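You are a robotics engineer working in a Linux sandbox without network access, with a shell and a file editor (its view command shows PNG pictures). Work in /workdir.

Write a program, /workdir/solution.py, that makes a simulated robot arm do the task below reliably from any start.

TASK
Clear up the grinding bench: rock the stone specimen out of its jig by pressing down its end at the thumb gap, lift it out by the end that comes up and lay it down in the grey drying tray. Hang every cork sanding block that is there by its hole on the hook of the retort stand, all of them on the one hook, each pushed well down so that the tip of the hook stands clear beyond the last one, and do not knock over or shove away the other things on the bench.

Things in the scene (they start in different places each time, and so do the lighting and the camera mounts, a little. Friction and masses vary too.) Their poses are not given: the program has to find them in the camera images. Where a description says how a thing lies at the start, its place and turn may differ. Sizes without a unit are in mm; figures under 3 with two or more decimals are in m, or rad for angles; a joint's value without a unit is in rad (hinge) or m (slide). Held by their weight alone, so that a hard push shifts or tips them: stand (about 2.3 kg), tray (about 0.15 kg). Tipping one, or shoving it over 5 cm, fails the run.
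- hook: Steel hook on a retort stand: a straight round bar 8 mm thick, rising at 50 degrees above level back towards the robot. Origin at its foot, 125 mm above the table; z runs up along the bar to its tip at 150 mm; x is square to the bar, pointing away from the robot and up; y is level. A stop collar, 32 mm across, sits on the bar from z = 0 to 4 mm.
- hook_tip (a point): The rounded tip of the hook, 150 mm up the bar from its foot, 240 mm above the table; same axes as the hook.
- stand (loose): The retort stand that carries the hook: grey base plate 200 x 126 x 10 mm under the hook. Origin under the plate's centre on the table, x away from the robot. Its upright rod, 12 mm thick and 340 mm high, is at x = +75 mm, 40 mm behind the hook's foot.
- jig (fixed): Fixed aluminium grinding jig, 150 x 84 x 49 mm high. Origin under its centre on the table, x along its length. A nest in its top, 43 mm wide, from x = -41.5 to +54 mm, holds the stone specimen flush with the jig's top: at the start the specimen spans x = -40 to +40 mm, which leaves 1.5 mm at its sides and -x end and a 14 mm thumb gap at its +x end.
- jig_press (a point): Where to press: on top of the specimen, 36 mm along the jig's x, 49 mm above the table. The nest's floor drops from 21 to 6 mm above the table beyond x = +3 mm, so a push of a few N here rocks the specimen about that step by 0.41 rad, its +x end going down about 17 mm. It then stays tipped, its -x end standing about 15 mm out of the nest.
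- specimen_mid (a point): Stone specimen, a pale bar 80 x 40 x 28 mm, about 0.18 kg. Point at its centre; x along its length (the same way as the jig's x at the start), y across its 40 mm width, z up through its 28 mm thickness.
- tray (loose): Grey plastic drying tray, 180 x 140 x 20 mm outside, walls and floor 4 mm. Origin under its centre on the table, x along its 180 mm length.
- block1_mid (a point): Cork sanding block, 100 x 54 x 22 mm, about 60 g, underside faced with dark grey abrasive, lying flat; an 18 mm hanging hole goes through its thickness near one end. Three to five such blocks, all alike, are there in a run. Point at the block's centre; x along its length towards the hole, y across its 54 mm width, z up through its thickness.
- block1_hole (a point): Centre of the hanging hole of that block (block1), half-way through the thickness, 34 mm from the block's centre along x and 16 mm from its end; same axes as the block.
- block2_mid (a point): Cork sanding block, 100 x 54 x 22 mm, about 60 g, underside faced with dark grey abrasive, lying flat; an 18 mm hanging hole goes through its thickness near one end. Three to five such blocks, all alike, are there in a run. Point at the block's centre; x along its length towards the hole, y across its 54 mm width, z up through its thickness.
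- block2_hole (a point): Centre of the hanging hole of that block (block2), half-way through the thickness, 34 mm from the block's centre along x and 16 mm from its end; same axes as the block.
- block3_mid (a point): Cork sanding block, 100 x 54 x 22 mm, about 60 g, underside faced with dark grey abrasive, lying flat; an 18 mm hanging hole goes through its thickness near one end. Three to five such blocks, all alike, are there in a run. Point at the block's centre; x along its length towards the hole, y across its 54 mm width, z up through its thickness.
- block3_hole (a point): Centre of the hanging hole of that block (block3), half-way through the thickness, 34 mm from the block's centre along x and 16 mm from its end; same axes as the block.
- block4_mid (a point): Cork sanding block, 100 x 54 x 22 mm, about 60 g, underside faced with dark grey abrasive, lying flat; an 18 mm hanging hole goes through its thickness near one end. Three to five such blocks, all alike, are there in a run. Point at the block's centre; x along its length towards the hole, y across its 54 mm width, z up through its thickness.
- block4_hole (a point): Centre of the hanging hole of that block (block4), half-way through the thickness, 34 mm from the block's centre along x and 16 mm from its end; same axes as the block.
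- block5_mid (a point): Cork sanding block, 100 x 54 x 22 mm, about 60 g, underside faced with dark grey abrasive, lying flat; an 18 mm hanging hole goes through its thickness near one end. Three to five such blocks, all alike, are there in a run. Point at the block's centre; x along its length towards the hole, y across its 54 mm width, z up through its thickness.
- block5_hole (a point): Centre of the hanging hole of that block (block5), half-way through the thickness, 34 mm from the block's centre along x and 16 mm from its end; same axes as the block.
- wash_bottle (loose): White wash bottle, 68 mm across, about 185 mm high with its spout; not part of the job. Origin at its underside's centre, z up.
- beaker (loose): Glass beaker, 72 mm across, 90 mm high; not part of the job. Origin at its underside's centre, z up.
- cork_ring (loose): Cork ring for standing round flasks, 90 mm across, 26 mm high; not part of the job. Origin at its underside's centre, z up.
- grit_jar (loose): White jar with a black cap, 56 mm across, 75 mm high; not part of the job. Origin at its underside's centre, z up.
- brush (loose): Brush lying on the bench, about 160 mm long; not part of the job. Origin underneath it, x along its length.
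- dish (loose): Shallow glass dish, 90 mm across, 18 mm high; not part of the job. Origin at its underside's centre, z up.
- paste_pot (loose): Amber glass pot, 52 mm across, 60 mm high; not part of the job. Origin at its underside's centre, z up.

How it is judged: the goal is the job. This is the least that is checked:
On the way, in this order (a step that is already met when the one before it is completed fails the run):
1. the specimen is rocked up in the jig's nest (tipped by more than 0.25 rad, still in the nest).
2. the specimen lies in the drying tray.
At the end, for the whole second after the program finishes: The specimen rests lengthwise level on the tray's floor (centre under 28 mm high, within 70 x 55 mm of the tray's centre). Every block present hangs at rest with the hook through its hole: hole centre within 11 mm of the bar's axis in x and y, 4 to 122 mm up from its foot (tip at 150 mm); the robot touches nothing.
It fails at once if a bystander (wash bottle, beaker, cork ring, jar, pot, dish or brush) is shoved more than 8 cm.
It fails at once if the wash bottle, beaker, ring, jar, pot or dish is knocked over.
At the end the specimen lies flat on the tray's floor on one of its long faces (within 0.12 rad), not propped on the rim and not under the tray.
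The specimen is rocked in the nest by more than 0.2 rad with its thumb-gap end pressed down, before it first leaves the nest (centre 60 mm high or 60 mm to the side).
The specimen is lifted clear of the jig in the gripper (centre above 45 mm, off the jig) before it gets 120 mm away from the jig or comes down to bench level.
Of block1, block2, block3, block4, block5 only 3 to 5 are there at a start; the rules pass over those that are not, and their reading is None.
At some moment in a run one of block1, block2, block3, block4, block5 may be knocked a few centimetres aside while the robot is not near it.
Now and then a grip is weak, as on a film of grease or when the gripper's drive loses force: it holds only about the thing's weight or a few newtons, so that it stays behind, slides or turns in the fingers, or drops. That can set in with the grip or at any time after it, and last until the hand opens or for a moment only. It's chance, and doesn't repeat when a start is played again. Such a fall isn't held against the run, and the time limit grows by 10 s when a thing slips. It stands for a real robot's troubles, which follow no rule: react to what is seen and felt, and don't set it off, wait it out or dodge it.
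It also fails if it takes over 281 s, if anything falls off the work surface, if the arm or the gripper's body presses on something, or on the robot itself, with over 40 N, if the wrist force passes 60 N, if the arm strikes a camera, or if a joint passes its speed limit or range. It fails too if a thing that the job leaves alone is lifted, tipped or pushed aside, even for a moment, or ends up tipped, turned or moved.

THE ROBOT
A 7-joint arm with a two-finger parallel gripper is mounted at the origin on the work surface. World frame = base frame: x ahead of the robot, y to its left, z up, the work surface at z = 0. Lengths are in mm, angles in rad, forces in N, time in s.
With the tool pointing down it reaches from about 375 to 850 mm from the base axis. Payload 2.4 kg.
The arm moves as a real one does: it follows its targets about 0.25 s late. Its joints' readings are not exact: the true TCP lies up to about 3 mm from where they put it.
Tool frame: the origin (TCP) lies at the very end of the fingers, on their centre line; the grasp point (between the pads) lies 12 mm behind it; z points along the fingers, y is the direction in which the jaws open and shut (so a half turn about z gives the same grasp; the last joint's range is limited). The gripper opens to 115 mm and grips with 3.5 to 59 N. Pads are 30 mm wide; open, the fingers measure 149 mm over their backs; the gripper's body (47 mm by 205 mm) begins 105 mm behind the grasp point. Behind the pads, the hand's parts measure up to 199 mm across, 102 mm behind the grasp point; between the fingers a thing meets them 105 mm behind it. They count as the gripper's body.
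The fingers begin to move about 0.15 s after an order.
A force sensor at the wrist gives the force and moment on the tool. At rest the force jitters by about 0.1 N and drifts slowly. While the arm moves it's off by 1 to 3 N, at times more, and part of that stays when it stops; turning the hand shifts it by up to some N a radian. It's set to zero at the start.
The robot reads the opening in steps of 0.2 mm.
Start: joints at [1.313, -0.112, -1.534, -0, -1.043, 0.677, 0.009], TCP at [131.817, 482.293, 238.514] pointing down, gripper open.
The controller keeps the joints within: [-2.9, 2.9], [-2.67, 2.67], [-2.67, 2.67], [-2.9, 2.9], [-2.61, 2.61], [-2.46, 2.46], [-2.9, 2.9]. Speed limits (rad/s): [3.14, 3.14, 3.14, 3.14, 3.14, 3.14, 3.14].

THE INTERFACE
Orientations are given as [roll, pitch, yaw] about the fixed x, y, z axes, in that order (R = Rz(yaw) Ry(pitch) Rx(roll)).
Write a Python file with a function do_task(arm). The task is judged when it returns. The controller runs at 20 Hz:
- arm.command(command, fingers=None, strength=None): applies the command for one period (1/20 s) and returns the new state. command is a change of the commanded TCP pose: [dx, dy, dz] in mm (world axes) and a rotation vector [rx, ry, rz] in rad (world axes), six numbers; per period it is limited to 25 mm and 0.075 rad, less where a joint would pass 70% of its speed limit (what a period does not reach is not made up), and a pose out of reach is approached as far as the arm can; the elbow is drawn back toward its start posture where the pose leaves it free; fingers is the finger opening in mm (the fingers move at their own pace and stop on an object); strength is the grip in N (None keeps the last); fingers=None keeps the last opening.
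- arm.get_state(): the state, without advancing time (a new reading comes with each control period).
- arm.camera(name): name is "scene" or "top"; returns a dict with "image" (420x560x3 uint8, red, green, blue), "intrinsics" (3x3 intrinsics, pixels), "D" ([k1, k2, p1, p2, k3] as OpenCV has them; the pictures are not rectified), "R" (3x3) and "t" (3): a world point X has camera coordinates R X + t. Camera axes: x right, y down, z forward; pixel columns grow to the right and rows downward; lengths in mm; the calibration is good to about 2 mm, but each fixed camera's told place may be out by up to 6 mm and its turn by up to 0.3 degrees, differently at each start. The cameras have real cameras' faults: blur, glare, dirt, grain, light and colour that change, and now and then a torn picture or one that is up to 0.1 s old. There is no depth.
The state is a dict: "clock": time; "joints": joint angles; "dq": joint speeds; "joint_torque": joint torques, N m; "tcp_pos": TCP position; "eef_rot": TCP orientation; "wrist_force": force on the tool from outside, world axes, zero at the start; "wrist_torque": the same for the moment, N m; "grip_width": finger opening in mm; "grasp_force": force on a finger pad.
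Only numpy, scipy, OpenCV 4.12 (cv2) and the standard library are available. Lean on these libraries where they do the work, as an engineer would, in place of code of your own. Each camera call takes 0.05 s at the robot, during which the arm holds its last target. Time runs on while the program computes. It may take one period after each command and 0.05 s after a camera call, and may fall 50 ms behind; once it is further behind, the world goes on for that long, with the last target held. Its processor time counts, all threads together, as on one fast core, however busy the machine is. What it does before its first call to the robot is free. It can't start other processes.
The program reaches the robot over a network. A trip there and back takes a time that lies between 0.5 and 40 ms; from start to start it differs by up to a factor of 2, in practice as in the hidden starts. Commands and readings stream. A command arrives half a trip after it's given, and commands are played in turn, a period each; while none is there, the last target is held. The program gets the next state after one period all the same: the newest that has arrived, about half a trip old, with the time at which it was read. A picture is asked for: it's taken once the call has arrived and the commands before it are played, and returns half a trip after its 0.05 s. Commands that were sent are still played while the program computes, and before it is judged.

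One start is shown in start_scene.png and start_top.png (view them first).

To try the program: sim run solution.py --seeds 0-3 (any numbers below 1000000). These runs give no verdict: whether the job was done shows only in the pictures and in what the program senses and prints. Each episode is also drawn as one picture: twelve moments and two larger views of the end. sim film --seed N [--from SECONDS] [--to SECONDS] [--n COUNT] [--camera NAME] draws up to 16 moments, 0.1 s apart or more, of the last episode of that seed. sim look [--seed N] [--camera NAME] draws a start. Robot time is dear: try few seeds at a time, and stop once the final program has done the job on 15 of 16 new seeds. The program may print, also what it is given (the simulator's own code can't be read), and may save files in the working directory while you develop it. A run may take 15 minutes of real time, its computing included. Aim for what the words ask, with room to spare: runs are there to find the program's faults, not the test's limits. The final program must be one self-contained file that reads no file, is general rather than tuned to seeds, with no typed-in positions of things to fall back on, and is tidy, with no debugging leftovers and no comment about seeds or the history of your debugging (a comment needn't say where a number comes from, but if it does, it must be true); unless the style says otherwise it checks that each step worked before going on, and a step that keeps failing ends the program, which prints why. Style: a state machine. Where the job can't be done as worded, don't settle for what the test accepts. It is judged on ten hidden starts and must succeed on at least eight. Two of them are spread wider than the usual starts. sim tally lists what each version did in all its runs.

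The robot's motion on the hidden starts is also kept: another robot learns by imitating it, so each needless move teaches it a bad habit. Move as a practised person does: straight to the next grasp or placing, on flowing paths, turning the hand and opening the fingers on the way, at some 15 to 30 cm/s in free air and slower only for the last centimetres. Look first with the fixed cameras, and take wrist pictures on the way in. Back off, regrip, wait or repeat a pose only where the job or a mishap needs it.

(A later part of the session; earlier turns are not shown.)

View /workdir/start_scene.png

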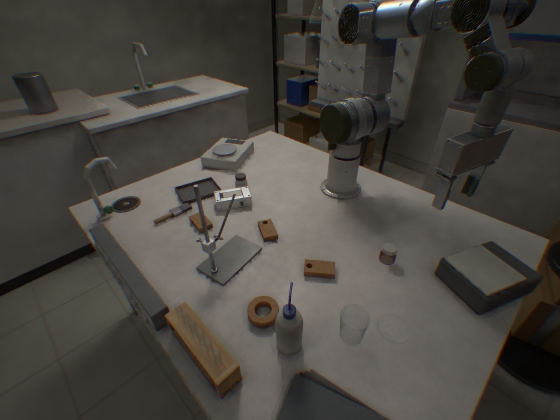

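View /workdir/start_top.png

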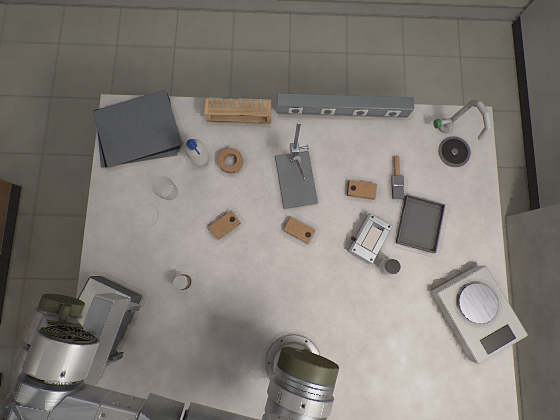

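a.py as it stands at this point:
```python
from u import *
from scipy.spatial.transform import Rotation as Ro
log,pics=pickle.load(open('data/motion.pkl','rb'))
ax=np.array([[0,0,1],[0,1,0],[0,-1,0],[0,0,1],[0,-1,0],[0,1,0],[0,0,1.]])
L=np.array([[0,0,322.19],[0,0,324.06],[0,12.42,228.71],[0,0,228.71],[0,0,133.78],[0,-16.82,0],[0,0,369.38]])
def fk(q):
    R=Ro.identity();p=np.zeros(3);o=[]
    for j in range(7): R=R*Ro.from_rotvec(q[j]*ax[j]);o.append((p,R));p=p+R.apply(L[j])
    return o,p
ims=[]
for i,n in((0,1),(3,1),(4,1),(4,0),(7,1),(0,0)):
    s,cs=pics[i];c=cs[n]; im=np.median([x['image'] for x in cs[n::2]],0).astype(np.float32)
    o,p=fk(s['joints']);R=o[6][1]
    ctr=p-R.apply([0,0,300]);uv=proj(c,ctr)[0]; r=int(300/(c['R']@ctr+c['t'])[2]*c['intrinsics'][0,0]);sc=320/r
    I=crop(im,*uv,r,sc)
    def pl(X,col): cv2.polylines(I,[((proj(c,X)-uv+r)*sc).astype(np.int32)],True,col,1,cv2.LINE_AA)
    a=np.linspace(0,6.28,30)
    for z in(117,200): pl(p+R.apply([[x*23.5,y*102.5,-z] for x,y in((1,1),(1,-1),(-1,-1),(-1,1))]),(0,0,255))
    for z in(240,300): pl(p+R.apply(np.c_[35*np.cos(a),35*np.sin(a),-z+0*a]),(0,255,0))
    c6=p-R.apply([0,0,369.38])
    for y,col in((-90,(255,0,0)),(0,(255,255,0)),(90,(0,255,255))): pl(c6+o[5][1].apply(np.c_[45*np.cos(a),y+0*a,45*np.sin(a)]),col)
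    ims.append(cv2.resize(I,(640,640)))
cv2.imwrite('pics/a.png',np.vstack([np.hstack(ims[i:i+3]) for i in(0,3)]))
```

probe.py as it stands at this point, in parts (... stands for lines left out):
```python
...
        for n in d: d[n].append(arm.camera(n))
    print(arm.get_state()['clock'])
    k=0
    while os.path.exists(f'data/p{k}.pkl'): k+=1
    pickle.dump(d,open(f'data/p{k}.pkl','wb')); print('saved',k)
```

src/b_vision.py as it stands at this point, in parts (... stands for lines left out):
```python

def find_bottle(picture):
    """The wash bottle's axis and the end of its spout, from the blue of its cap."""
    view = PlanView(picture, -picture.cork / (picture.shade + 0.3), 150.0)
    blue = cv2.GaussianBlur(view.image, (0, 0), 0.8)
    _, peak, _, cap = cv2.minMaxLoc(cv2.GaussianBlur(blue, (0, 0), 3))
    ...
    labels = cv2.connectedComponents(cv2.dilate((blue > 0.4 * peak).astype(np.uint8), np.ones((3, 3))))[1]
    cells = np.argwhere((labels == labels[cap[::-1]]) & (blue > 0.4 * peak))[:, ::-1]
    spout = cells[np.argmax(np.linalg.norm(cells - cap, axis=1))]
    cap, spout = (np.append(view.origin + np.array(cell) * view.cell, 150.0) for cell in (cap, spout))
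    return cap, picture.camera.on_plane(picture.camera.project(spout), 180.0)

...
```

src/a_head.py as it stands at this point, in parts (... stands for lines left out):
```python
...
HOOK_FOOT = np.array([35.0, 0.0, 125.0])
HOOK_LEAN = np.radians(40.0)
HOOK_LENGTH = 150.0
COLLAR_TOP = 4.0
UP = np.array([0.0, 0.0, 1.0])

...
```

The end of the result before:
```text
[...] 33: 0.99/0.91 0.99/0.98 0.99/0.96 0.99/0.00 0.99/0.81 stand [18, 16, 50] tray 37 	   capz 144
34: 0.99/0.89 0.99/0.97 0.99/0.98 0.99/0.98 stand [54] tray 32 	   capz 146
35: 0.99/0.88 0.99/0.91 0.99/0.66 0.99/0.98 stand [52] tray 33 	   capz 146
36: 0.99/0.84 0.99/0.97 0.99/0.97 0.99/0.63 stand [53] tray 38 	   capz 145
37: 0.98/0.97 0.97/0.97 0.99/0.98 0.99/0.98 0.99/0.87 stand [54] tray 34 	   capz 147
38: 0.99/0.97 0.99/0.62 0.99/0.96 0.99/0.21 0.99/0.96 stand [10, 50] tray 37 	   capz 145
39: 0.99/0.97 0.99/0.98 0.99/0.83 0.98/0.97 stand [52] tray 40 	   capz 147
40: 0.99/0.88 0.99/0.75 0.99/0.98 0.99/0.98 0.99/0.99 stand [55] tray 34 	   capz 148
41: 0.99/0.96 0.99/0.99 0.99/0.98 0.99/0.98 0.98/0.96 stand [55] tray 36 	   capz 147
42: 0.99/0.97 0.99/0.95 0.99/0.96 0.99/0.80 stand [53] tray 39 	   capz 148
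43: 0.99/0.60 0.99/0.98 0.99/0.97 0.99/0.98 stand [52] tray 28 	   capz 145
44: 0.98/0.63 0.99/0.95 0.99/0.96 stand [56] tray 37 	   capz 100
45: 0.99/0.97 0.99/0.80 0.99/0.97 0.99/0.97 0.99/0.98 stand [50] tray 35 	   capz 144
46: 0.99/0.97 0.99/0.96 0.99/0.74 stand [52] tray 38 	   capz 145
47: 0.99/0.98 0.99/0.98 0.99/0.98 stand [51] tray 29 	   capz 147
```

```bash
cd /workdir; sed -i 's/(picture.shade + 0.3), 150.0)/(picture.shade + 0.3), CAP_HEIGHT)/; s/view.cell, 150.0) for cell/view.cell, CAP_HEIGHT) for cell/' src/b_vision.py; sed -i 's/^COLLAR_TOP = 4.0/COLLAR_TOP = 4.0\nCAP_HEIGHT = 147.0          # of the wash bottle/' src/a_head.py
cat > src/c_motion.py <<'E'


# ---------------------------------------------------------------- the arm

PERIOD = 0.05
START_JOINTS = np.array([1.313, -0.112, -1.534, 0.0, -1.043, 0.677, 0.009])
START_TCP = np.array([131.817, 482.293, 238.514])
JOINT_LIMITS = np.array([2.9, 2.67, 2.67, 2.9, 2.61, 2.46, 2.9])
# The arm's geometry, fitted to its joint and TCP readings.
JOINT_AXES = np.array([[0, 0, 1], [0, 1, 0], [0, -1, 0], [0, 0, 1], [0, -1, 0], [0, 1, 0], [0, 0, 1]], float)
LINKS = np.array([[0, 0, 322.19], [0, 0, 324.06], [0, 12.42, 228.71], [0, 0, 228.71],
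                  [0, 0, 133.78], [0, -16.82, 0], [0, 0, 369.38]])
WRIST_BEHIND_TCP = LINKS[6, 2]
DOWN = np.diag([-1.0, 1.0, -1.0])           # the tool pointing down, its x towards -x

FREE_SPEED, NEAR_SPEED, TOUCH_SPEED = 270.0, 45.0, 16.0
TURN_SPEED = 1.3
SAFE_HEIGHT = 135.0         # with the TCP this high, the hand and its load pass over the low bystanders


def kinematics(joints):
    """The frame at each joint, the tool's frame, and the Jacobian (turns weighted as 300 mm a rad)."""
    frames, p, R = [], np.zeros(3), np.eye(3)
    for angle, axis, link in zip(joints, JOINT_AXES, LINKS):
        R = R @ turn(*(angle * axis))
        frames.append(Frame(p, R))
        p = p + R @ link
    axes = np.array([frame.R @ axis for frame, axis in zip(frames, JOINT_AXES)])
    levers = p - np.array([frame.p for frame in frames])
    return frames, Frame(p, R), np.hstack([np.cross(axes, levers), 300 * axes]).T


def twist(start, end):
    """The shift and the rotation vector that lead from one frame to another."""
    return np.append(end.p - start.p, Rotation.from_matrix(end.R @ start.R.T).as_rotvec())


TWIST_WEIGHTS = np.array([1, 1, 1, 300, 300, 300])


def wrist_place(tool):
    return tool(-WRIST_BEHIND_TCP * UP)


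def pose_vector(tool):
    """Position, lean off the vertical, and yaw unwrapped to lie within the last joint's range."""
    up = -tool.R[:, 2]
    axis = np.array([-up[1], up[0]])
    lean = axis / max(np.linalg.norm(axis), 1e-9) * np.arccos(np.clip(up[2], -1, 1))
    yaw = Frame(R=turn(*lean).T @ tool.R @ DOWN).yaw
    heading = np.arctan2(*wrist_place(tool)[1::-1])
    return np.array([*tool.p, *lean, heading + wrap(yaw - heading)])


def pose_frame(v):
    return Frame(v[:3], turn(v[3], v[4]) @ turn(z=v[5]) @ DOWN)


def reachable(tool):
    """Whether the arm can take the pose, clear of its joint limits, its base and its full stretch."""
    wrist = wrist_place(tool)
    if np.hypot(*wrist[:2]) < 165 or np.linalg.norm(wrist - LINKS[0]) > 875:
        return False
    joints = START_JOINTS.copy()
    joints[0] = np.arctan2(wrist[1], wrist[0])
    joints[6] = joints[0] - pose_vector(tool)[5]
    for _ in range(14):
        _, reached, jacobian = kinematics(joints)
        error = twist(reached, tool) * TWIST_WEIGHTS
        drift = 0.3 * (START_JOINTS - joints) * [0, 1, 1, 1, 1, 1, 0]
        joints += np.clip(drift + np.linalg.pinv(jacobian) @ (error - jacobian @ drift), -0.4, 0.4)
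    return np.linalg.norm(error) < 2 and np.all(np.abs(joints) < JOINT_LIMITS - 0.08)


Path = namedtuple("Path", "poses marks")     # marks: the step at which each waypoint is passed


def make_path(start, waypoints):
    """One pose per period along (frame, speed) waypoints, with the corners and the ends rounded off."""
    points = np.array([pose_vector(frame) for frame in [start] + [frame for frame, _ in waypoints]])
    legs = np.diff(points, axis=0)
    durations = np.maximum(np.linalg.norm(legs[:, :3], axis=1) / [speed for _, speed in waypoints],
                           np.linalg.norm(legs[:, 3:], axis=1) / TURN_SPEED)
    knots = np.append(0, np.cumsum(durations / PERIOD + 1e-6)) + 3
    steps = np.arange(int(knots[-1]) + 6)
    samples = np.column_stack([np.interp(steps, knots, column) for column in points.T])
    for width in (7, 3):
        samples = uniform_filter1d(samples, width, axis=0, mode="nearest")
    return Path([pose_frame(v) for v in samples], knots[1:])


class Robot:
    """The arm, addressed in the cameras' coordinates."""

    def __init__(self, arm):
        self.arm = arm
        self.state = arm.get_state()
        yaw = START_JOINTS[0] - START_JOINTS[6]
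        self.target = Frame(START_TCP, turn(z=yaw) @ DOWN)       # as commanded, in the arm's coordinates
        self.offset = np.zeros(3)                                # the arm's coordinates less the cameras'
        self.fingers, self.strength = None, None
        self.forces = [np.zeros(3)] * 14
        self.cameras = {}

    @property
    def tool(self):
        R = Rotation.from_euler("xyz", self.state["eef_rot"]).as_matrix()
        return Frame(self.state["tcp_pos"] - self.offset, R)

    @property
    def aim(self):
        return self.target.moved(-self.offset)

    @property
    def width(self):
        return self.state["grip_width"]

    @property
    def force(self):
        return np.mean(self.forces[-2:], axis=0)

    @property
    def jolt(self):
        """The recent change in force, free of the sensor's slow errors."""
        return self.force - np.median(self.forces[-14:-5], axis=0)

    def step(self, aim):
        """Command a pose, over more than one period if the controller would cut it short."""
        target = aim.moved(self.offset)
        move = twist(self.target, target)
        joint_move = np.linalg.pinv(kinematics(self.state["joints"])[2]) @ (move * TWIST_WEIGHTS)
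        periods = int(max(np.linalg.norm(move[:3]) / 24, np.linalg.norm(move[3:]) / 0.074,
                          min(np.abs(joint_move).max() / 0.1, 3))) + 1
        for _ in range(periods):
            self.state = self.arm.command(move / periods, self.fingers, self.strength)
            self.forces = self.forces[-13:] + [np.array(self.state["wrist_force"])]
            LOG.append(dict(self.state, aim=aim.p + self.offset, off=self.offset.copy()))  #DBG
        self.target = target

    def follow(self, path, stop=lambda step: False, linger=0):
        """Run a path, then hold its end for some periods. Halts and returns False once stop says so."""
        for step, pose in enumerate(path.poses + path.poses[-1:] * linger):
            self.step(pose)
            if stop(step) or np.linalg.norm(self.jolt) > 18:
                self.step(self.tool)
                return False
        return True

    def move(self, waypoints, **options):
        return self.follow(make_path(self.aim, waypoints), **options)

    def wait(self, periods, until=lambda: False):
        for _ in range(periods):
            self.step(self.aim)
            if until():
                return

    def settle(self):
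        """Wait for the arm to come to rest; if it rests off its aim, the aim was cut short on the way."""
        def lag():
            return np.linalg.norm(twist(self.aim, self.tool) * TWIST_WEIGHTS)

        self.wait(24, lambda: lag() < 1.2 and np.abs(self.state["dq"]).max() < 0.025)
        if lag() > 3:
            print('RESYNC', twist(self.aim, self.tool))  #DBG
            self.target = self.tool.moved(self.offset)

    def grip(self, strength):
        """Close the fingers and wait until they stand still."""
        self.fingers, self.strength = 0.0, strength
        self.wait(4)
        for _ in range(30):
            before = self.width
            self.wait(1)
            if abs(self.width - before) < 0.5 and (self.state["grasp_force"] > 0.5 or self.width < 2):
                return

    def release(self, opening):
        self.fingers = opening
        self.wait(12, lambda: self.width > opening - 5)

    def holds(self, width):
        return abs(self.width - width) < 4

    def picture(self, name, count=1):
        shots = [self.arm.camera(name) for _ in range(count)]
        if name not in self.cameras:
            self.cameras[name] = Camera(name, shots[0])
        SHOTS.append((name, shots, self.state))  #DBG
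        return Picture(self.cameras[name], [shot["image"] for shot in shots])

    def pictures(self, count=1):
        return [self.picture(name, count) for name in ("top", "scene")]

    def boxes(self):
        """The arm and the hand as they are now, roughly, for telling what they hide."""
        frames = [frame.moved(-self.offset) for frame in kinematics(self.state["joints"])[0]]
        arm = [(1, (0, 0, 160), (70, 150, 240)), (2, (0, 0, 230), (60, 130, 290)), (4, (0, -30, 70), (50, 90, 115))]
        return hand_boxes(self.tool, self.width) + [Box(frames[joint] * Frame(centre), np.array(half))
                                                    for joint, centre, half in arm]


# ---------------------------------------------------------------- keeping clear of things

def hand_boxes(tool, opening, load=None):
    """Fingers, body, neck and wrist motor; load is a held box, posed in the tool's frame."""
    parts = [((0, side * (opening / 2 + 8), -57), (15, 8, 57)) for side in (-1, 1)]
    parts += [((0, 0, -163), (23.5, 102.5, 49.5)), ((0, 0, -270), (33, 33, 60))]
    boxes = [Box(Frame(tool(centre), tool.R), np.array(half)) for centre, half in parts]
    wrist = wrist_place(tool)
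    motor = Frame.level(*wrist[:2], np.arctan2(wrist[1], wrist[0]), wrist[2]) * Frame((0, -45, 0))
    boxes.append(Box(motor, np.array([45, 72, 45])))
    return boxes + ([Box(tool * load.frame, load.half)] if load else [])


def clearance(boxes, balls):
    """The least distance from the boxes to the obstacles, which are rows of x, y, z and radius."""
    centres = np.array([box.frame.p for box in boxes])
    near = np.all((balls[:, :3] > centres.min(0) - 170) & (balls[:, :3] < centres.max(0) + 170), axis=1)
    if not near.any():
        return 50.0
    local = (balls[near, :3] - centres[:, None]) @ np.array([box.frame.R for box in boxes])
    beyond = np.abs(local) - np.array([box.half for box in boxes])[:, None]
    distance = np.sqrt((np.maximum(beyond, 0) ** 2).sum(2)) + np.minimum(beyond.max(2), 0)
    return min(50.0, (distance - balls[near, 3]).min())


def bar_balls(a, b, radius):
    count = int(np.linalg.norm(np.subtract(b, a)) / max(radius, 8)) + 2
    return np.column_stack([np.linspace(a, b, count), np.full(count, radius)])


def grid_balls(frame, half, z, spacing, radius=0.0):
    """Balls all over the rectangle half[:2] at height z of a frame."""
    xs, ys = (np.linspace(-h, h, int(2 * h / spacing) + 2) for h in half[:2])
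    points = frame([(x, y, z) for x in xs for y in ys])
    return np.column_stack([points, np.full(len(points), radius)])


def plan_route(start, leave, arrive, opening, load, balls):
    """Waypoints that join the way out of one place to the way into the next, round what is between."""
    a, b = pose_vector(leave[-1][0] if leave else start), pose_vector(arrive[0][0])

    def room(tool):
        if np.hypot(*wrist_place(tool)[:2]) < 150:
            return -50.0
        return clearance(hand_boxes(tool, opening, load), balls)

    def detours():
        yield []
        vias = []
        for along, turned, rise, aside, heading in itertools.product(
                (0.15, 0.5, 0.85), (0.0, 0.5, 1.0), (0, 70, 140), (0, 70, 140), np.arange(8) * np.pi / 4):
            if aside or not heading:
                p = a[:3] + along * (b - a)[:3] + [aside * np.cos(heading), aside * np.sin(heading), rise]
                vias.append(np.append(p, a[3:] + turned * (b - a)[3:]))
        vias.sort(key=lambda via: sum(np.linalg.norm((via - end) * [1, 1, 1, 150, 150, 150]) for end in (a, b)))
        yield from ([via] for via in vias if np.hypot(*via[:2]) > 330)
        high = np.array([0, 0, max(a[2], b[2], 260), 0, 0, 0])
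        yield [np.where(high, high, a), np.where(high, high, b)]

    wanted = min(10.0, room(pose_frame(a)) - 2, room(pose_frame(b)) - 2)
    best = (-np.inf, [])
    for vias in detours():
        points = [a] + vias + [b]
        least = np.inf
        for v in itertools.chain(vias, *(np.linspace(p, q, int(np.linalg.norm((q - p) * [1, 1, 1, 120, 120, 120]) / 20) + 2)
                                         for p, q in zip(points, points[1:]))):
            least = min(least, room(pose_frame(v)))
            if least <= best[0]:
                break
        if least > best[0]:
            best = (least, vias)
        if least >= wanted:
            break
    print('   route', round(best[0]), round(wanted), len(best[1]))  #DBG
    return leave + [(pose_frame(via), FREE_SPEED) for via in best[1]] + arrive
E
cat > src/d_task.py <<'E'


# ---------------------------------------------------------------- what is known of the bench

DROOP = 0.4                 # how far a hanging block tips on the hook
Grasp = namedtuple("Grasp", "cost tool opening")


class Bench:
    """Where the things are, in the cameras' coordinates."""

    def __init__(self, pictures):
        views = find_flat_blocks(pictures)
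        sightings = [[picture.camera.project(frame(BLOCK_HALF * UP)) for picture, (_, frame) in zip(pictures, pair)]
                     for pair in views if min(match for match, _ in pair) > 0.88]
        calibrate(pictures, sightings)
        taken = [Box(find_jig(pictures[0])[1], JIG_HALF)] + [Box(pair[0][1], BLOCK_HALF) for pair in views]
        self.stand = calibrate(pictures, sightings, find_stand(pictures, taken))
        self.tray = self.stand and find_tray(pictures, taken + [Box(self.stand, PLATE_HALF)])
        score, jig = find_jig(pictures[0])
        self.jig = jig if score > 0.12 else None
        self.bottle = find_bottle(pictures[0])
        self.blocks = []
        for pair in views:
            clearer = int(pair[1][0] > pair[0][0] + 0.05)
            self.blocks.append(fit_lying([pictures[clearer]], CORK_BLOCK, pair[clearer][1])[1])
        self.hung = 0
        self.first_pictures = pictures

    @property
    def hook(self):
        return self.stand * HOOK_IN_STAND

    def on_hook(self, height, spin=0.0, droop=0.0):
        """The pose of a block whose hole is centred on the bar, that far up it."""
        return self.hook * Frame(UP * height, turn(z=spin) @ turn(y=-droop)) * Frame((-HOLE_X, 0, 0))

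    def seat(self, hung):
        """How far up the bar a block's middle is when pushed down on that many others."""
        return COLLAR_TOP + BLOCK_HALF[2] * (2 * hung + 1)

    def hanging(self, hung):
        """Boxes that cover the blocks on the hook, whether they lie square to it or droop."""
        return [Box(frame, BLOCK_HALF) for k in range(hung)
                for frame in (self.on_hook(self.seat(k)), self.on_hook(self.seat(k) + 6 + 2 * k, droop=DROOP))]

    def obstacles(self, hung=None, blocks=None, jig=True):
        """Balls that cover the known things. The tall ones are drawn a little too big."""
        stand, hook = self.stand, self.hook
        balls = [bar_balls(stand((ROD_X, 0, 0)), stand((ROD_X, 0, ROD_HEIGHT - 4)), 12),
                 bar_balls(stand((ROD_X, 0, 118)), stand((ROD_X, -45, 118)), 28),
                 bar_balls(hook.p, hook(UP * (HOOK_LENGTH - 4)), 9), bar_balls(hook.p, hook.p, 22),
                 grid_balls(stand, PLATE_HALF, 2 * PLATE_HALF[2], 14)]
        rim = self.tray(CORNER_SIGNS[FACE_CORNERS[0]] * (TRAY_HALF - 2) + UP * TRAY_HALF)
        balls += [bar_balls(a, b, 2) for a, b in zip(rim, np.roll(rim, 1, 0))]
        if jig:
            balls += [grid_balls(self.jig, JIG_HALF, JIG_TOP, 14),
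                      bar_balls(self.jig((-35, 45, 30)), self.jig((-35, 54, 30)), 7)]
        if self.bottle:
            cap, spout = self.bottle
            balls += [bar_balls(cap - UP * 125, cap - UP * 45, 41), bar_balls(cap, cap + UP * 18, 22),
                      bar_balls(cap + UP * 28, spout, 14)]
        balls += [grid_balls(box.frame, box.half - 8, 0, 22, 18)
                  for box in self.hanging(self.hung if hung is None else hung)]
        balls += [grid_balls(block, BLOCK_HALF, BLOCK_HALF[2], 14)
                  for block in (self.blocks if blocks is None else blocks)]
        return np.vstack(balls)

    def screens(self):
        """Boxes round the tall things that may hide a block from a camera."""
        boxes = self.hanging(self.hung) + [
            Box(self.stand * Frame((ROD_X, 0, ROD_HEIGHT / 2)), np.array([6, 6, ROD_HEIGHT / 2])),
            Box(self.stand * Frame((ROD_X - 12, -12, 120)), np.array([32, 32, 16])),
            Box(self.hook * Frame(UP * HOOK_LENGTH / 2), np.array([4, 4, HOOK_LENGTH / 2]))]
        if self.bottle:
            boxes.append(Box(Frame(self.bottle[0] * [1, 1, 0.5]), np.array([30, 30, CAP_HEIGHT / 2])))
        return boxes

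    def others(self, block):
        return [other for other in self.blocks if other is not block]

    def block_grasps(self, block, hung, others):
        """Grasps across a flat block that leave the hook a way past the hand, the best first."""
        balls = self.obstacles(hung, others)
        balls = balls[np.linalg.norm(balls[:, :2] - block.p[:2], axis=1) < 330]
        bar = bar_balls(block((HOLE_X, 0, 0)), block((HOLE_X, 0, HOOK_LENGTH - self.seat(hung))), 6)
        choices = sorted((0.15 * abs(along + 10) + 30 * abs(lean) + 0.8 * rise, along, lean, rise)
                         for along in (-10, -2, 8, 20, -20, -30, -38)
                         for lean in (0, 0.1, 0.2, 0.3, 0.4, -0.1, -0.2, -0.3) for rise in (0, 7))
        grasps = []
        for cost, along, lean, rise in choices:
            if len(grasps) > 2 and cost > min(grasp.cost for grasp in grasps) + 3:
                break
            tool = block * Frame((along, 0, 5 + rise + 13 * abs(lean) - BLOCK_HALF[2]), turn(y=-lean) @ DOWN)
            if clearance(hand_boxes(tool, 54)[2:4], bar) < 6:
                continue
            way_in = [box for back in (0, 40, 80, SAFE_HEIGHT) for box in hand_boxes(tool.moved(UP * back), 62)[2:]]
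            tall = clearance(way_in, balls)
            beside = clearance(hand_boxes(tool, 54)[:2], balls)
            slack = np.clip(beside / 2, 4, 10)
            room = min(tall, beside - slack + 1)
            grasps.append(Grasp(cost + 1.5 * max(9 - room, 0) + 8 * max(3 - room, 0), tool, 54 + 2 * slack))
        return sorted(grasps, key=lambda grasp: grasp.cost)

    def sort_blocks(self, tool):
        """Blocks that a filling hook would shut in come first; those hemmed in by others, last."""
        last = self.hung + len(self.blocks) - 1

        def rank(block):
            now = self.block_grasps(block, self.hung, self.others(block))[0].cost
            later = self.block_grasps(block, last, [])[0].cost
            return now - later + 0.005 * np.linalg.norm(block.p - tool.p)

        self.blocks.sort(key=rank)


class Offset:
    """Estimates the arm's coordinates less the cameras' from where held blocks are seen to be."""

    def __init__(self):
        self.rows = [np.diag([1 / 4, 1 / 4, 1 / 3])]
        self.values = [np.zeros(3)]

    def add(self, used, lying, held, seen):
        """A block picked at pose lying, with the offset used, should be at held and is seen at seen.

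        The jaws centre it across, but along its length an error of the offset moves it in the hand.
        """
        row = np.eye(3) - np.outer(held.R[:, 0], lying.R[:, 0]) - 0.5 * np.outer(held.R[:, 2], UP)
        self.rows.append(row / 1.2)
        self.values.append((held((HOLE_X, 0, 0)) - seen((HOLE_X, 0, 0)) + row @ used) / 1.2)
        rows, values = np.vstack(self.rows), np.concatenate(self.values)
        return least_squares(lambda v: rows @ v - values, used, loss="soft_l1").x


# ---------------------------------------------------------------- the job

class Failure(Exception):
    """The job cannot go on."""


BLOCK_GRIP, SPECIMEN_GRIP = 45.0, 55.0
ABOVE_TIP = HOOK_LENGTH + BLOCK_HALF[2]       # a block's middle, up the bar, when it just meets the tip
TIPPED = 0.41                                 # the specimen's angle once it is rocked up
HALF_TURN = Frame(R=turn(z=np.pi))


class Job:
    """A state machine: each state is a method that does one step, checks it and returns the next."""

    def __init__(self, arm):
        self.robot = Robot(arm)
        self.bench = None
        self.offset = Offset()
        self.way_out = []         # waypoints that lead clear of where the hand is; they open the next move
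        self.load = None          # the held box, posed in the tool's frame
        self.picked_from = None
        self.spin = 0.0
        self.mishaps = {}

    def run(self):
        state = self.survey
        while state:
            print(f"{self.robot.state['clock']:6.1f} s  {state.__name__}")
            state = state()

    def mishap(self, what, then, limit=3):
        self.mishaps[what] = self.mishaps.get(what, 0) + 1
        if self.mishaps[what] > limit:
            raise Failure(f"{what}, {self.mishaps[what]} times")
        print(f"          {what}")
        return then

    def route(self, arrive, opening, balls):
        """The path from here, by the way out, to the end of the waypoints arrive."""
        waypoints = plan_route(self.robot.aim, self.way_out, arrive, opening, self.load, balls)
        self.way_out = []
        return make_path(self.robot.aim, waypoints)

    def leave_upwards(self, slowly=10.0):
        tool = self.robot.aim
        self.way_out = [(tool.moved(UP * slowly), 2 * NEAR_SPEED),
                        (tool.moved(UP * max(SAFE_HEIGHT - tool.p[2], slowly + 15)), FREE_SPEED)]

    # ------------------------------------------------------------ looking

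    def survey(self):
        bench = self.bench = Bench(self.robot.pictures(3))
        missing = [name for name in ("stand", "tray", "jig", "blocks") if not getattr(bench, name)]
        if missing:
            return self.mishap(f"the {missing[0]} cannot be found", self.survey)
        print(f"          {len(bench.blocks)} blocks")
        bench.sort_blocks(self.robot.tool)
        return self.pick_block

    def hidden(self, cameras, but=None):
        """For each camera, the pixels in which a block on the bench may be hidden or mistaken."""
        boxes = self.robot.boxes() + self.bench.screens() + [Box(other, BLOCK_HALF) for other in self.bench.others(but)]
        return {camera: silhouette(camera, boxes, 1) for camera in cameras}

    def has_moved(self, block):
        """One picture, on the way in, from the camera that sees most of the block."""
        hidden = self.hidden(self.robot.cameras.values(), block)
        shares = {camera: 1 - mask[silhouette(camera, [Box(block, BLOCK_HALF)])].mean() for camera, mask in hidden.items()}
        camera = max(shares, key=shares.get)
        if shares[camera] < 0.3:
            print('   blind', shares.values())  #DBG
            return False
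        match = Patch(self.robot.picture(camera.name), CORK_BLOCK, block, hidden[camera]).match(block)
        print('   glance', camera.name, round(shares[camera], 2), round(match, 2))  #DBG
        return match < 0.6

    def see_load(self):
        """The held block's pose as the cameras see it, its turn in the fingers, and the match."""
        robot, bench = self.robot, self.bench
        pictures = robot.pictures()
        tool = robot.tool
        behind = bench.hanging(bench.hung) + [Box(block, BLOCK_HALF) for block in bench.blocks]

        def pose(v):
            return (tool * Frame(R=turn(y=v[3])) * self.load.frame).moved(v[:3])

        v = np.zeros(4)
        for _ in range(2):
            patches = []
            for picture in pictures:
                camera = picture.camera
                hand = silhouette(camera, hand_boxes(tool.moved(v[:3]), robot.width)[:3])
                cork = silhouette(camera, behind, 1) & ~silhouette(camera, [Box(pose(v), BLOCK_HALF - 3)])
                patches.append(Patch(picture, CORK_BLOCK, pose(v), hand | cork))
            v = v + fit_box(patches, lambda change: pose(v + change), (5, 5, 5, 0.05), rounds=6)
        matches = [patch.match(pose(v)) for patch in patches]
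        print('   load', v.round(3), np.round(matches, 2))  #DBG
        FITS.append((len(SHOTS), pose(v).p, pose(v).R, [(c.P, c.centre) for c in robot.cameras.values()]))  #DBG
        return pose(v), v[3], np.mean(matches)

    # ------------------------------------------------------------ blocks

    def hanging_spin(self, hold):
        """The least turn about the bar with which the arm can hang a block held so; None if there is none."""
        for spin in (0.0, 0.15, -0.15, 0.3, -0.3, 0.45, -0.45):
            if all(reachable(self.bench.on_hook(height, spin) * hold.inverse())
                   for height in (ABOVE_TIP + 22, self.bench.seat(self.bench.hung))):
                return spin

    def choose_grasp(self, block):
        for grasp in self.bench.block_grasps(block, self.bench.hung, self.bench.others(block)):
            for tool in (grasp.tool, grasp.tool * HALF_TURN):
                if reachable(tool) and reachable(tool.moved(UP * SAFE_HEIGHT)):
                    self.spin = self.hanging_spin(tool.inverse() * block)
                    if self.spin is not None:
                        return grasp._replace(tool=tool)

    def pick_block(self):
        robot, bench = self.robot, self.bench
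        block = bench.blocks[0]
        grasp = self.choose_grasp(block)
        print('   grasp', block.p.round(), round(block.yaw,2), round(grasp.cost,1), (block.inverse()*grasp.tool).p.round(), pose_vector(grasp.tool)[3:].round(2), grasp.opening, self.spin)  #DBG
        path = self.route([(grasp.tool.moved(UP * SAFE_HEIGHT), FREE_SPEED), (grasp.tool.moved(UP * 28), 200.0),
                           (grasp.tool, NEAR_SPEED)], grasp.opening, bench.obstacles())

        def stop(step):
            if step == 4:
                robot.fingers = grasp.opening
            return (step == int(path.marks[-3]) + 1 and self.has_moved(block)
                    or step > path.marks[-2] + 4 and robot.jolt[2] > 6)

        if not robot.follow(path, stop):
            raise Failure("pick stopped")
        robot.grip(BLOCK_GRIP)
        self.leave_upwards()
        if not robot.holds(2 * BLOCK_HALF[1]):
            raise Failure("missed")
        self.picked_from = bench.blocks.pop(0)
        self.load = Box(robot.tool.inverse() * block, BLOCK_HALF)
        return self.carry_to_hook

    def hanging_tool(self, height):
        return self.bench.on_hook(height, self.spin) * self.load.frame.inverse()

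    def carry_to_hook(self):
        robot = self.robot
        path = self.route([(self.hanging_tool(ABOVE_TIP + 45), FREE_SPEED), (self.hanging_tool(ABOVE_TIP + 22), 120.0)],
                          robot.width, self.bench.obstacles())
        if not robot.follow(path, lambda step: not robot.holds(2 * BLOCK_HALF[1])):
            raise Failure("dropped")
        return self.sight_block

    def sight_block(self):
        robot = self.robot
        robot.settle()
        seen, turned, match = self.see_load()
        if self.picked_from and abs(turned) < 0.06 and match > 0.8:
            robot.offset = self.offset.add(robot.offset, self.picked_from, robot.tool * self.load.frame, seen)
            print('   offset', robot.offset.round(1))  #DBG
        self.picked_from = None
        self.load = Box(robot.tool.inverse() * seen, BLOCK_HALF)
        return self.thread_block

    def thread_block(self):
        robot, bench = self.robot, self.bench
        seat, axis = bench.seat(bench.hung), bench.hook.R[:, 2]
        path = make_path(robot.aim, [(self.hanging_tool(height), speed) for height, speed in (
            (ABOVE_TIP + 6, 60.0), (ABOVE_TIP - 8, 25.0), (seat + 10, 130.0), (seat - 7, 20.0))])
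        pushed = not robot.follow(path, lambda step: robot.jolt @ axis > (
            7 if path.marks[1] + 4 < step < path.marks[2] + 5 else 3.5), linger=6)
        height = (bench.hook.inverse() * robot.tool * self.load.frame)((HOLE_X, 0, 0))[2]
        print('   seat', pushed, round(height - seat, 1))  #DBG
        if height > seat + 14:
            raise Failure("not threaded")
        robot.release(74.0)
        bench.hung += 1
        self.load = None
        self.way_out = [(robot.aim.moved(axis * max(55.0, ABOVE_TIP - 20 - height)), 200.0)]
        return self.pick_block if bench.blocks else self.rock_specimen

    # ------------------------------------------------------------ specimen

    def rock_specimen(self):
        """Press with the outer edge of the closed fingertips, along the arc of the specimen's end."""
        robot, bench = self.robot, self.bench
        balls = bench.obstacles(jig=False)

        def edge_at(x, z, lean):
            return bench.jig * Frame((x, 0, z), turn(y=lean) @ DOWN) * Frame((15, 0, 0))

        for lean in (0.42, 0.34, 0.26, 0.18, 0.1, 0.0):
            poses = [edge_at(41, 35, lean), edge_at(33, SAFE_HEIGHT - 15, lean)]
            if all(reachable(pose) and clearance(hand_boxes(pose, 0), balls) > 8 for pose in poses):
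                break
        robot.fingers = 0.0
        path = self.route([(edge_at(33, SAFE_HEIGHT - 15, lean), FREE_SPEED), (edge_at(32, JIG_TOP + 7, lean), 160.0),
                           (edge_at(33, JIG_TOP, lean), 25.0), (edge_at(41, 35, lean), 25.0), (edge_at(42, 29, lean), TOUCH_SPEED)],
                          0.0, bench.obstacles())
        touched = not robot.follow(path, lambda step: step > path.marks[-4] + 5 and robot.jolt[2] > 4.5, linger=5)
        print('   press', lean, touched, (bench.jig.inverse() * robot.tool)((-15, 0, 0)).round(1))  #DBG
        self.way_out = [(robot.aim.moved(UP * 35), 120.0)]
        return self.lift_specimen

    def lift_specimen(self):
        robot, bench = self.robot, self.bench

        def over_end(z):
            return bench.jig * Frame((-14, 0, z), DOWN)

        path = make_path(robot.aim, self.way_out + [(over_end(JIG_TOP + 30), 150.0), (over_end(JIG_TOP + 5), 80.0),
                                                    (over_end(JIG_TOP - 5), TOUCH_SPEED)])

        def stop(step):
            if step == 7:
                robot.fingers = 62.0
            return step > path.marks[-2] + 3 and robot.jolt[2] > 2.5

        touched = not robot.follow(path, stop, linger=5)
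        print('   touch', touched, (bench.jig.inverse() * robot.tool).p.round(1))  #DBG
        robot.step(robot.aim.moved(UP * 1.0))
        robot.grip(SPECIMEN_GRIP)
        print('   grip', robot.width, robot.force)  #DBG
        if not robot.holds(2 * SPECIMEN_HALF[1]):
            raise Failure("missed specimen")
        tipped = Frame((3, 0, 21), turn(y=TIPPED)) * Frame((-3, 0, SPECIMEN_HALF[2]))
        self.load = Box(over_end(JIG_TOP + 1).inverse() * bench.jig * tipped, SPECIMEN_HALF)
        tool = robot.aim
        self.way_out = [(tool.moved(UP * 20), NEAR_SPEED), (tool.moved(UP * 50), 100.0), (tool.moved(UP * 95), FREE_SPEED)]
        return self.lay_specimen

    def lay_specimen(self):
        robot, bench = self.robot, self.bench
        balls = bench.obstacles()
        options = []
        for x, y, yaw in itertools.product((0, -25, 25), (0, -12, 12), (0, np.pi, np.pi / 2, -np.pi / 2)):
            tool = bench.tray * Frame.level(x, y, yaw, TRAY_FLOOR + SPECIMEN_HALF[2]) * self.load.frame.inverse()
            room = min(clearance(hand_boxes(tool.moved(UP * up), 56), balls) for up in (0, 50, 100))
            turning = np.linalg.norm((pose_vector(tool) - pose_vector(robot.aim))[3:])
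            options.append((2 * max(12 - room, 0) + 0.1 * np.hypot(x, y) + 3 * turning, tool))
        tool = next(tool for _, tool in sorted(options, key=lambda option: option[0]) if reachable(tool))
        path = self.route([(tool.moved(UP * 100), FREE_SPEED), (tool.moved(UP * 25), 160.0), (tool.moved(UP * 6), 60.0),
                           (tool.moved(UP * -8), TOUCH_SPEED)], robot.width, bench.obstacles(jig=False))
        touched = not robot.follow(path, lambda step: not robot.holds(2 * SPECIMEN_HALF[1])
                                   or step > path.marks[-2] + 2 and robot.jolt[2] > 3.5, linger=5)
        print('   lay', touched, (robot.tool.p - tool.p).round(1), robot.width)  #DBG
        robot.release(56.0)
        self.load = None
        self.leave_upwards()
        return self.check

    def check(self):
        self.robot.move(self.way_out)
        self.robot.settle()
        self.robot.pictures(3)


LOG, SHOTS, FITS = [], [], []  #DBG
def do_task(arm):
    job = Job(arm)
    try:
        job.run()
    except Failure as failure:
        print(f"Stopped: {failure}")
    finally:  #DBG
        import pickle, os  #DBG
        b = job.bench  #DBG
        name = 'runs/r%d_%d.pkl' % tuple(np.abs(job.robot.cameras['top'].told_centre[:2] * 10)); print(name)  #DBG
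        pickle.dump(dict(log=LOG, shots=SHOTS, fits=FITS, cams=[(c.P, c.centre) for c in job.robot.cameras.values()], fr={k: (getattr(b, k).p, getattr(b, k).R) for k in ('stand', 'jig', 'tray')}), open(name, 'wb'))  #DBG
E
cat > build.sh <<'E'
cat src/a_head.py src/b_vision.py src/c_motion.py src/d_task.py > dev.py
grep -v '#DBG' dev.py > solution.py
E
mkdir -p runs; sh build.sh
cat > t3.py <<'E'
import pickle,time,sys,io,contextlib
from dev import *
np.set_printoptions(suppress=True,precision=2,linewidth=200)
class A:
    def __init__(s,k): s.d=pickle.load(open(f'data/p{k}.pkl','rb'));s.i=0
    def get_state(s): return dict(clock=0,tcp_pos=START_TCP,eef_rot=[np.pi,0,-1.837],joints=START_JOINTS,grip_width=115)
    def camera(s,n): s.i+=1; return s.d[n][s.i%6]
for k in range(int(sys.argv[1]),int(sys.argv[2])):
    j=Job(A(k)); t=time.process_time()
    with contextlib.redirect_stdout(io.StringIO()): j.survey()
    print(k,'survey %.2f'%(time.process_time()-t)); b=j.bench; cur=j.robot.aim; out=[]
    while b.blocks:
        t=time.process_time(); bl=b.blocks[0]; g=j.choose_grasp(bl); t1=time.process_time()
        if g is None: print('   NONE',bl.p,bl.yaw); b.blocks.pop(0); continue
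        f=io.StringIO()
        with contextlib.redirect_stdout(f):
            plan_route(cur,out,[(g.tool.moved(UP*SAFE_HEIGHT),1)],g.opening,None,b.obstacles()); t2=time.process_time()
            b.blocks.pop(0); j.load=Box(g.tool.inverse()*bl,BLOCK_HALF)
            plan_route(g.tool.moved(UP*130),[],[(j.hanging_tool(ABOVE_TIP+45),1)],54,j.load,b.obstacles()); t3=time.process_time()
        h=b.seat(b.hung); cur=j.hanging_tool(h+max(55,ABOVE_TIP-20-h)); b.hung+=1
        G=bl.inverse()*g.tool
        print('    ',bl.p[:2].round(),'cost %.1f s %.0f z %.0f lean %.2f open %.0f spin %.2f'%(g.cost,G.p[0],G.p[2],np.arcsin(G.R[0,2]),g.opening,j.spin),f.getvalue().split(),np.diff([t,t1,t2,t3]))
E
export OMP_NUM_THREADS=1 OPENBLAS_NUM_THREADS=1; python3 t3.py 0 48 | grep -v "cost [0-3]\.. .*spin 0.00 \['route', '[0-9]*', '10', '0', 'route', '[0-9]*', '10', '0'"
```

```text
0 survey 0.69
     [ 673. -178.] cost 0.0 s -10 z -6 lean 0.00 open 74 spin 0.00 ['route', '10', '10', '1', 'route', '10', '10', '1'] [0.02 0.02 0.07]
1 survey 0.75
     [464. 162.] cost 0.0 s -10 z -6 lean 0.00 open 74 spin 0.30 ['route', '38', '10', '0', 'route', '29', '10', '0'] [0.03 0.   0.  ]
2 survey 0.77
     [649. 230.] cost 0.0 s -10 z -6 lean 0.00 open 74 spin 0.00 ['route', '14', '10', '1', 'route', '14', '10', '0'] [0.02 0.03 0.  ]
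     [ 695. -181.] cost 6.1 s 20 z -6 lean 0.00 open 74 spin 0.00 ['route', '12', '10', '1', 'route', '14', '10', '1'] [0.04 0.11 0.1 ]
3 survey 0.61
     [ 579. -315.] cost 2.1 s -10 z -6 lean 0.00 open 67 spin 0.00 ['route', '14', '10', '1', 'route', '10', '10', '1'] [0.03 0.02 0.03]
4 survey 0.66
     [ 652. -236.] cost 0.0 s -10 z -6 lean 0.00 open 74 spin 0.00 ['route', '12', '10', '1', 'route', '22', '10', '1'] [0.02 0.05 0.02]
5 survey 0.55
     [527. 350.] cost 0.0 s -10 z -6 lean 0.00 open 74 spin 0.00 ['route', '19', '10', '1', 'route', '25', '10', '0'] [0.02 0.02 0.  ]
     [509. -60.] cost 0.0 s -10 z -6 lean 0.00 open 74 spin 0.00 ['route', '33', '10', '0', 'route', '20', '10', '1'] [0.02 0.   0.03]
     [ 603. -199.] cost 0.0 s -10 z -6 lean 0.00 open 74 spin 0.00 ['route', '13', '10', '1', 'route', '16', '10', '0'] [0.02 0.03 0.01]
6 survey 0.51
7 survey 0.67
     [540. 183.] cost 0.0 s -10 z -6 lean 0.00 open 74 spin 0.00 ['route', '34', '10', '0', 'route', '28', '10', '1'] [0.02 0.   0.02]
     [ 595. -148.] cost 0.0 s -10 z -6 lean 0.00 open 74 spin 0.00 ['route', '22', '10', '1', 'route', '19', '10', '1'] [0.02 0.02 0.03]
8 survey 0.53
9 survey 0.63
     [622. 159.] cost 0.0 s -10 z -6 lean 0.00 open 74 spin 0.00 ['route', '15', '10', '1', 'route', '10', '10', '0'] [0.02 0.02 0.  ]
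     [ 661. -150.] cost 0.0 s -10 z -6 lean 0.00 open 74 spin 0.00 ['route', '12', '10', '1', 'route', '11', '10', '0'] [0.02 0.02 0.  ]
10 survey 0.55
     [542. 235.] cost 0.0 s -10 z -6 lean 0.00 open 74 spin 0.00 ['route', '13', '10', '1', 'route', '12', '10', '0'] [0.02 0.02 0.  ]
     [ 648. -171.] cost 0.0 s -10 z -6 lean 0.00 open 74 spin 0.00 ['route', '15', '10', '1', 'route', '14', '10', '1'] [0.02 0.04 0.03]
11 survey 0.63
     [608. 182.] cost 0.0 s -10 z -6 lean 0.00 open 74 spin 0.00 ['route', '31', '10', '0', 'route', '17', '10', '1'] [0.02 0.   0.02]
     [ 656. -181.] cost 0.0 s -10 z -6 lean 0.00 open 74 spin 0.00 ['route', '11', '10', '1', 'route', '12', '10', '1'] [0.02 0.02 0.03]
12 survey 0.59
     [618. 267.] cost 0.0 s -10 z -6 lean 0.00 open 74 spin 0.00 ['route', '38', '10', '0', 'route', '15', '10', '1'] [0.02 0.   0.02]
     [ 624. -213.] cost 0.0 s -10 z -6 lean 0.00 open 74 spin 0.00 ['route', '11', '10', '1', 'route', '20', '10', '0'] [0.02 0.03 0.01]
13 survey 0.72
     [448. 214.] cost 8.3 s -2 z -6 lean 0.00 open 74 spin 0.00 ['route', '12', '10', '0', 'route', '9', '7', '0'] [0.04 0.   0.  ]
     [ 677. -106.] cost 0.0 s -10 z -6 lean 0.00 open 74 spin 0.00 ['route', '12', '10', '0', 'route', '12', '10', '1'] [0.02 0.   0.02]
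14 survey 0.61
     [ 620. -302.] cost 0.0 s -10 z -6 lean 0.00 open 74 spin 0.00 ['route', '14', '10', '1', 'route', '29', '10', '0'] [0.02 0.04 0.01]
15 survey 0.72
     [ 629. -337.] cost 0.0 s -10 z -6 lean 0.00 open 74 spin 0.00 ['route', '12', '10', '1', 'route', '17', '10', '1'] [0.02 0.06 0.03]
16 survey 0.70
     [ 642. -136.] cost 7.2 s -38 z -5 lean 0.10 open 74 spin 0.00 ['route', '12', '10', '1', 'route', '12', '10', '1'] [0.05 0.04 0.15]
17 survey 0.73
     [ 616. -291.] cost 0.0 s -10 z -6 lean 0.00 open 74 spin 0.00 ['route', '14', '10', '1', 'route', '25', '10', '0'] [0.02 0.04 0.01]
18 survey 0.65
     [495. -88.] cost 0.0 s -10 z -6 lean 0.00 open 74 spin 0.00 ['route', '15', '10', '1', 'route', '16', '10', '1'] [0.02 0.03 0.02]
     [ 692. -131.] cost 0.0 s -10 z -6 lean 0.00 open 74 spin 0.00 ['route', '10', '10', '1', 'route', '12', '10', '1'] [0.02 0.11 0.08]
19 survey 0.68
     [575. 162.] cost 0.0 s -10 z -6 lean 0.00 open 74 spin 0.00 ['route', '10', '10', '1', 'route', '21', '10', '1'] [0.02 0.02 0.02]
20 survey 0.64
     [ 668. -232.] cost 0.0 s -10 z -6 lean 0.00 open 74 spin 0.00 ['route', '19', '10', '0', 'route', '15', '10', '1'] [0.02 0.   0.02]
21 survey 0.48
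     [ 613. -121.] cost 0.0 s -10 z -6 lean 0.00 open 74 spin 0.00 ['route', '13', '10', '1', 'route', '16', '10', '0'] [0.02 0.02 0.  ]
22 survey 0.49
     [508. 312.] cost 0.0 s -10 z -6 lean 0.00 open 74 spin 0.00 ['route', '12', '10', '1', 'route', '21', '10', '0'] [0.02 0.01 0.  ]
     [516.  -6.] cost 0.0 s -10 z -6 lean 0.00 open 74 spin 0.00 ['route', '35', '10', '0', 'route', '18', '10', '1'] [0.02 0.   0.02]
23 survey 0.59
     [596. 228.] cost 0.0 s -10 z -6 lean 0.00 open 74 spin 0.00 ['route', '14', '10', '1', 'route', '16', '10', '0'] [0.02 0.07 0.01]
     [ 580. -295.] cost 0.0 s -10 z -6 lean 0.00 open 74 spin 0.00 ['route', '12', '10', '1', 'route', '14', '10', '1'] [0.02 0.05 0.02]
24 survey 0.55
     [447. 219.] cost 0.0 s -10 z -6 lean 0.00 open 74 spin 0.00 ['route', '28', '10', '0', 'route', '13', '10', '1'] [0.02 0.   0.02]
     [ 646. -133.] cost 0.0 s -10 z -6 lean 0.00 open 74 spin 0.00 ['route', '13', '10', '1', 'route', '11', '10', '1'] [0.02 0.02 0.06]
25 survey 0.52
     [ 637. -142.] cost 0.0 s -10 z -6 lean 0.00 open 74 spin 0.00 ['route', '12', '10', '0', 'route', '15', '10', '1'] [0.02 0.   0.03]
26 survey 0.58
     [ 554. -210.] cost 0.0 s -10 z -6 lean 0.00 open 74 spin 0.00 ['route', '22', '10', '1', 'route', '21', '10', '0'] [0.02 0.03 0.01]
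27 survey 0.72
     [555. 273.] cost 0.0 s -10 z -6 lean 0.00 open 74 spin 0.00 ['route', '12', '10', '1', 'route', '19', '10', '0'] [0.02 0.03 0.01]
     [ 638. -108.] cost 0.0 s -10 z -6 lean 0.00 open 74 spin 0.00 ['route', '15', '10', '1', 'route', '11', '10', '1'] [0.02 0.04 0.02]
28 survey 0.59
     [ 633. -142.] cost 0.0 s -10 z -6 lean 0.00 open 74 spin 0.00 ['route', '12', '10', '1', 'route', '15', '10', '1'] [0.02 0.11 0.02]
29 survey 0.58
     [ 558. -255.] cost 0.0 s -10 z -6 lean 0.00 open 74 spin 0.00 ['route', '11', '10', '1', 'route', '28', '10', '1'] [0.02 0.03 0.04]
30 survey 0.64
31 survey 0.67
32 survey 0.68
     [ 686. -113.] cost 0.0 s -10 z -6 lean 0.00 open 74 spin 0.00 ['route', '20', '10', '0', 'route', '15', '10', '1'] [0.02 0.01 0.04]
33 survey 0.89
34 survey 0.56
     [ 613. -222.] cost 0.0 s -10 z -6 lean 0.00 open 74 spin 0.00 ['route', '10', '10', '1', 'route', '17', '10', '0'] [0.02 0.02 0.  ]
35 survey 0.59
     [560. 332.] cost 0.0 s -10 z -6 lean 0.00 open 74 spin 0.00 ['route', '12', '10', '1', 'route', '22', '10', '0'] [0.02 0.03 0.  ]
     [ 667. -242.] cost 0.0 s -10 z -6 lean 0.00 open 74 spin 0.00 ['route', '13', '10', '1', 'route', '14', '10', '1'] [0.02 0.08 0.04]
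36 survey 0.63
     [ 596. -253.] cost 0.0 s -10 z -6 lean 0.00 open 74 spin 0.00 ['route', '15', '10', '0', 'route', '23', '10', '1'] [0.02 0.01 0.02]
     [610. 314.] cost 7.5 s 20 z -5 lean -0.10 open 74 spin 0.00 ['route', '26', '10', '0', 'route', '21', '10', '0'] [0.03 0.   0.01]
37 survey 0.62
     [444. 360.] cost 0.0 s -10 z -6 lean 0.00 open 74 spin -0.30 ['route', '50', '10', '0', 'route', '34', '10', '0'] [0.03 0.   0.  ]
38 survey 0.67
     [609. 281.] cost 0.0 s -10 z -6 lean 0.00 open 74 spin 0.15 ['route', '13', '10', '1', 'route', '18', '10', '0'] [0.02 0.02 0.01]
39 survey 0.65
     [ 644. -294.] cost 0.0 s -10 z -6 lean 0.00 open 74 spin -0.15 ['route', '20', '10', '1', 'route', '20', '10', '1'] [0.03 0.02 0.02]
40 survey 0.75
     [497. 317.] cost 1.5 s -20 z -6 lean 0.00 open 74 spin 0.00 ['route', '17', '10', '0', 'route', '20', '10', '1'] [0.02 0.   0.03]
     [ 643. -145.] cost 0.0 s -10 z -6 lean 0.00 open 74 spin 0.00 ['route', '11', '10', '1', 'route', '10', '10', '1'] [0.02 0.06 0.03]
41 survey 0.75
     [492. 267.] cost 0.0 s -10 z -6 lean 0.00 open 74 spin 0.30 ['route', '29', '10', '0', 'route', '31', '10', '0'] [0.03 0.   0.01]
42 survey 0.67
     [574. 368.] cost 7.5 s -38 z -5 lean 0.10 open 74 spin 0.00 ['route', '11', '10', '1', 'route', '20', '10', '0'] [0.03 0.04 0.01]
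43 survey 0.67
     [ 626. -238.] cost 0.0 s -10 z -6 lean 0.00 open 74 spin 0.00 ['route', '10', '10', '1', 'route', '25', '10', '1'] [0.02 0.14 0.03]
     [433. 100.] cost 0.0 s -10 z -6 lean 0.00 open 74 spin 0.00 ['route', '10', '10', '1', 'route', '30', '10', '0'] [0.02 0.02 0.  ]
     [621. 182.] cost 0.0 s -10 z -6 lean 0.00 open 74 spin 0.00 ['route', '13', '10', '1', 'route', '18', '10', '0'] [0.02 0.02 0.  ]
44 survey 0.54
45 survey 0.62
     [504. 225.] cost 0.0 s -10 z -6 lean 0.00 open 74 spin 0.00 ['route', '16', '10', '1', 'route', '22', '10', '0'] [0.02 0.02 0.  ]
     [ 677. -191.] cost 0.0 s -10 z -6 lean 0.00 open 74 spin 0.00 ['route', '17', '10', '0', 'route', '25', '10', '1'] [0.02 0.   0.02]
46 survey 0.55
     [539. 282.] cost 0.0 s -10 z -6 lean 0.00 open 74 spin 0.30 ['route', '12', '10', '0', 'route', '18', '10', '0'] [0.03 0.   0.01]
47 survey 0.56
```

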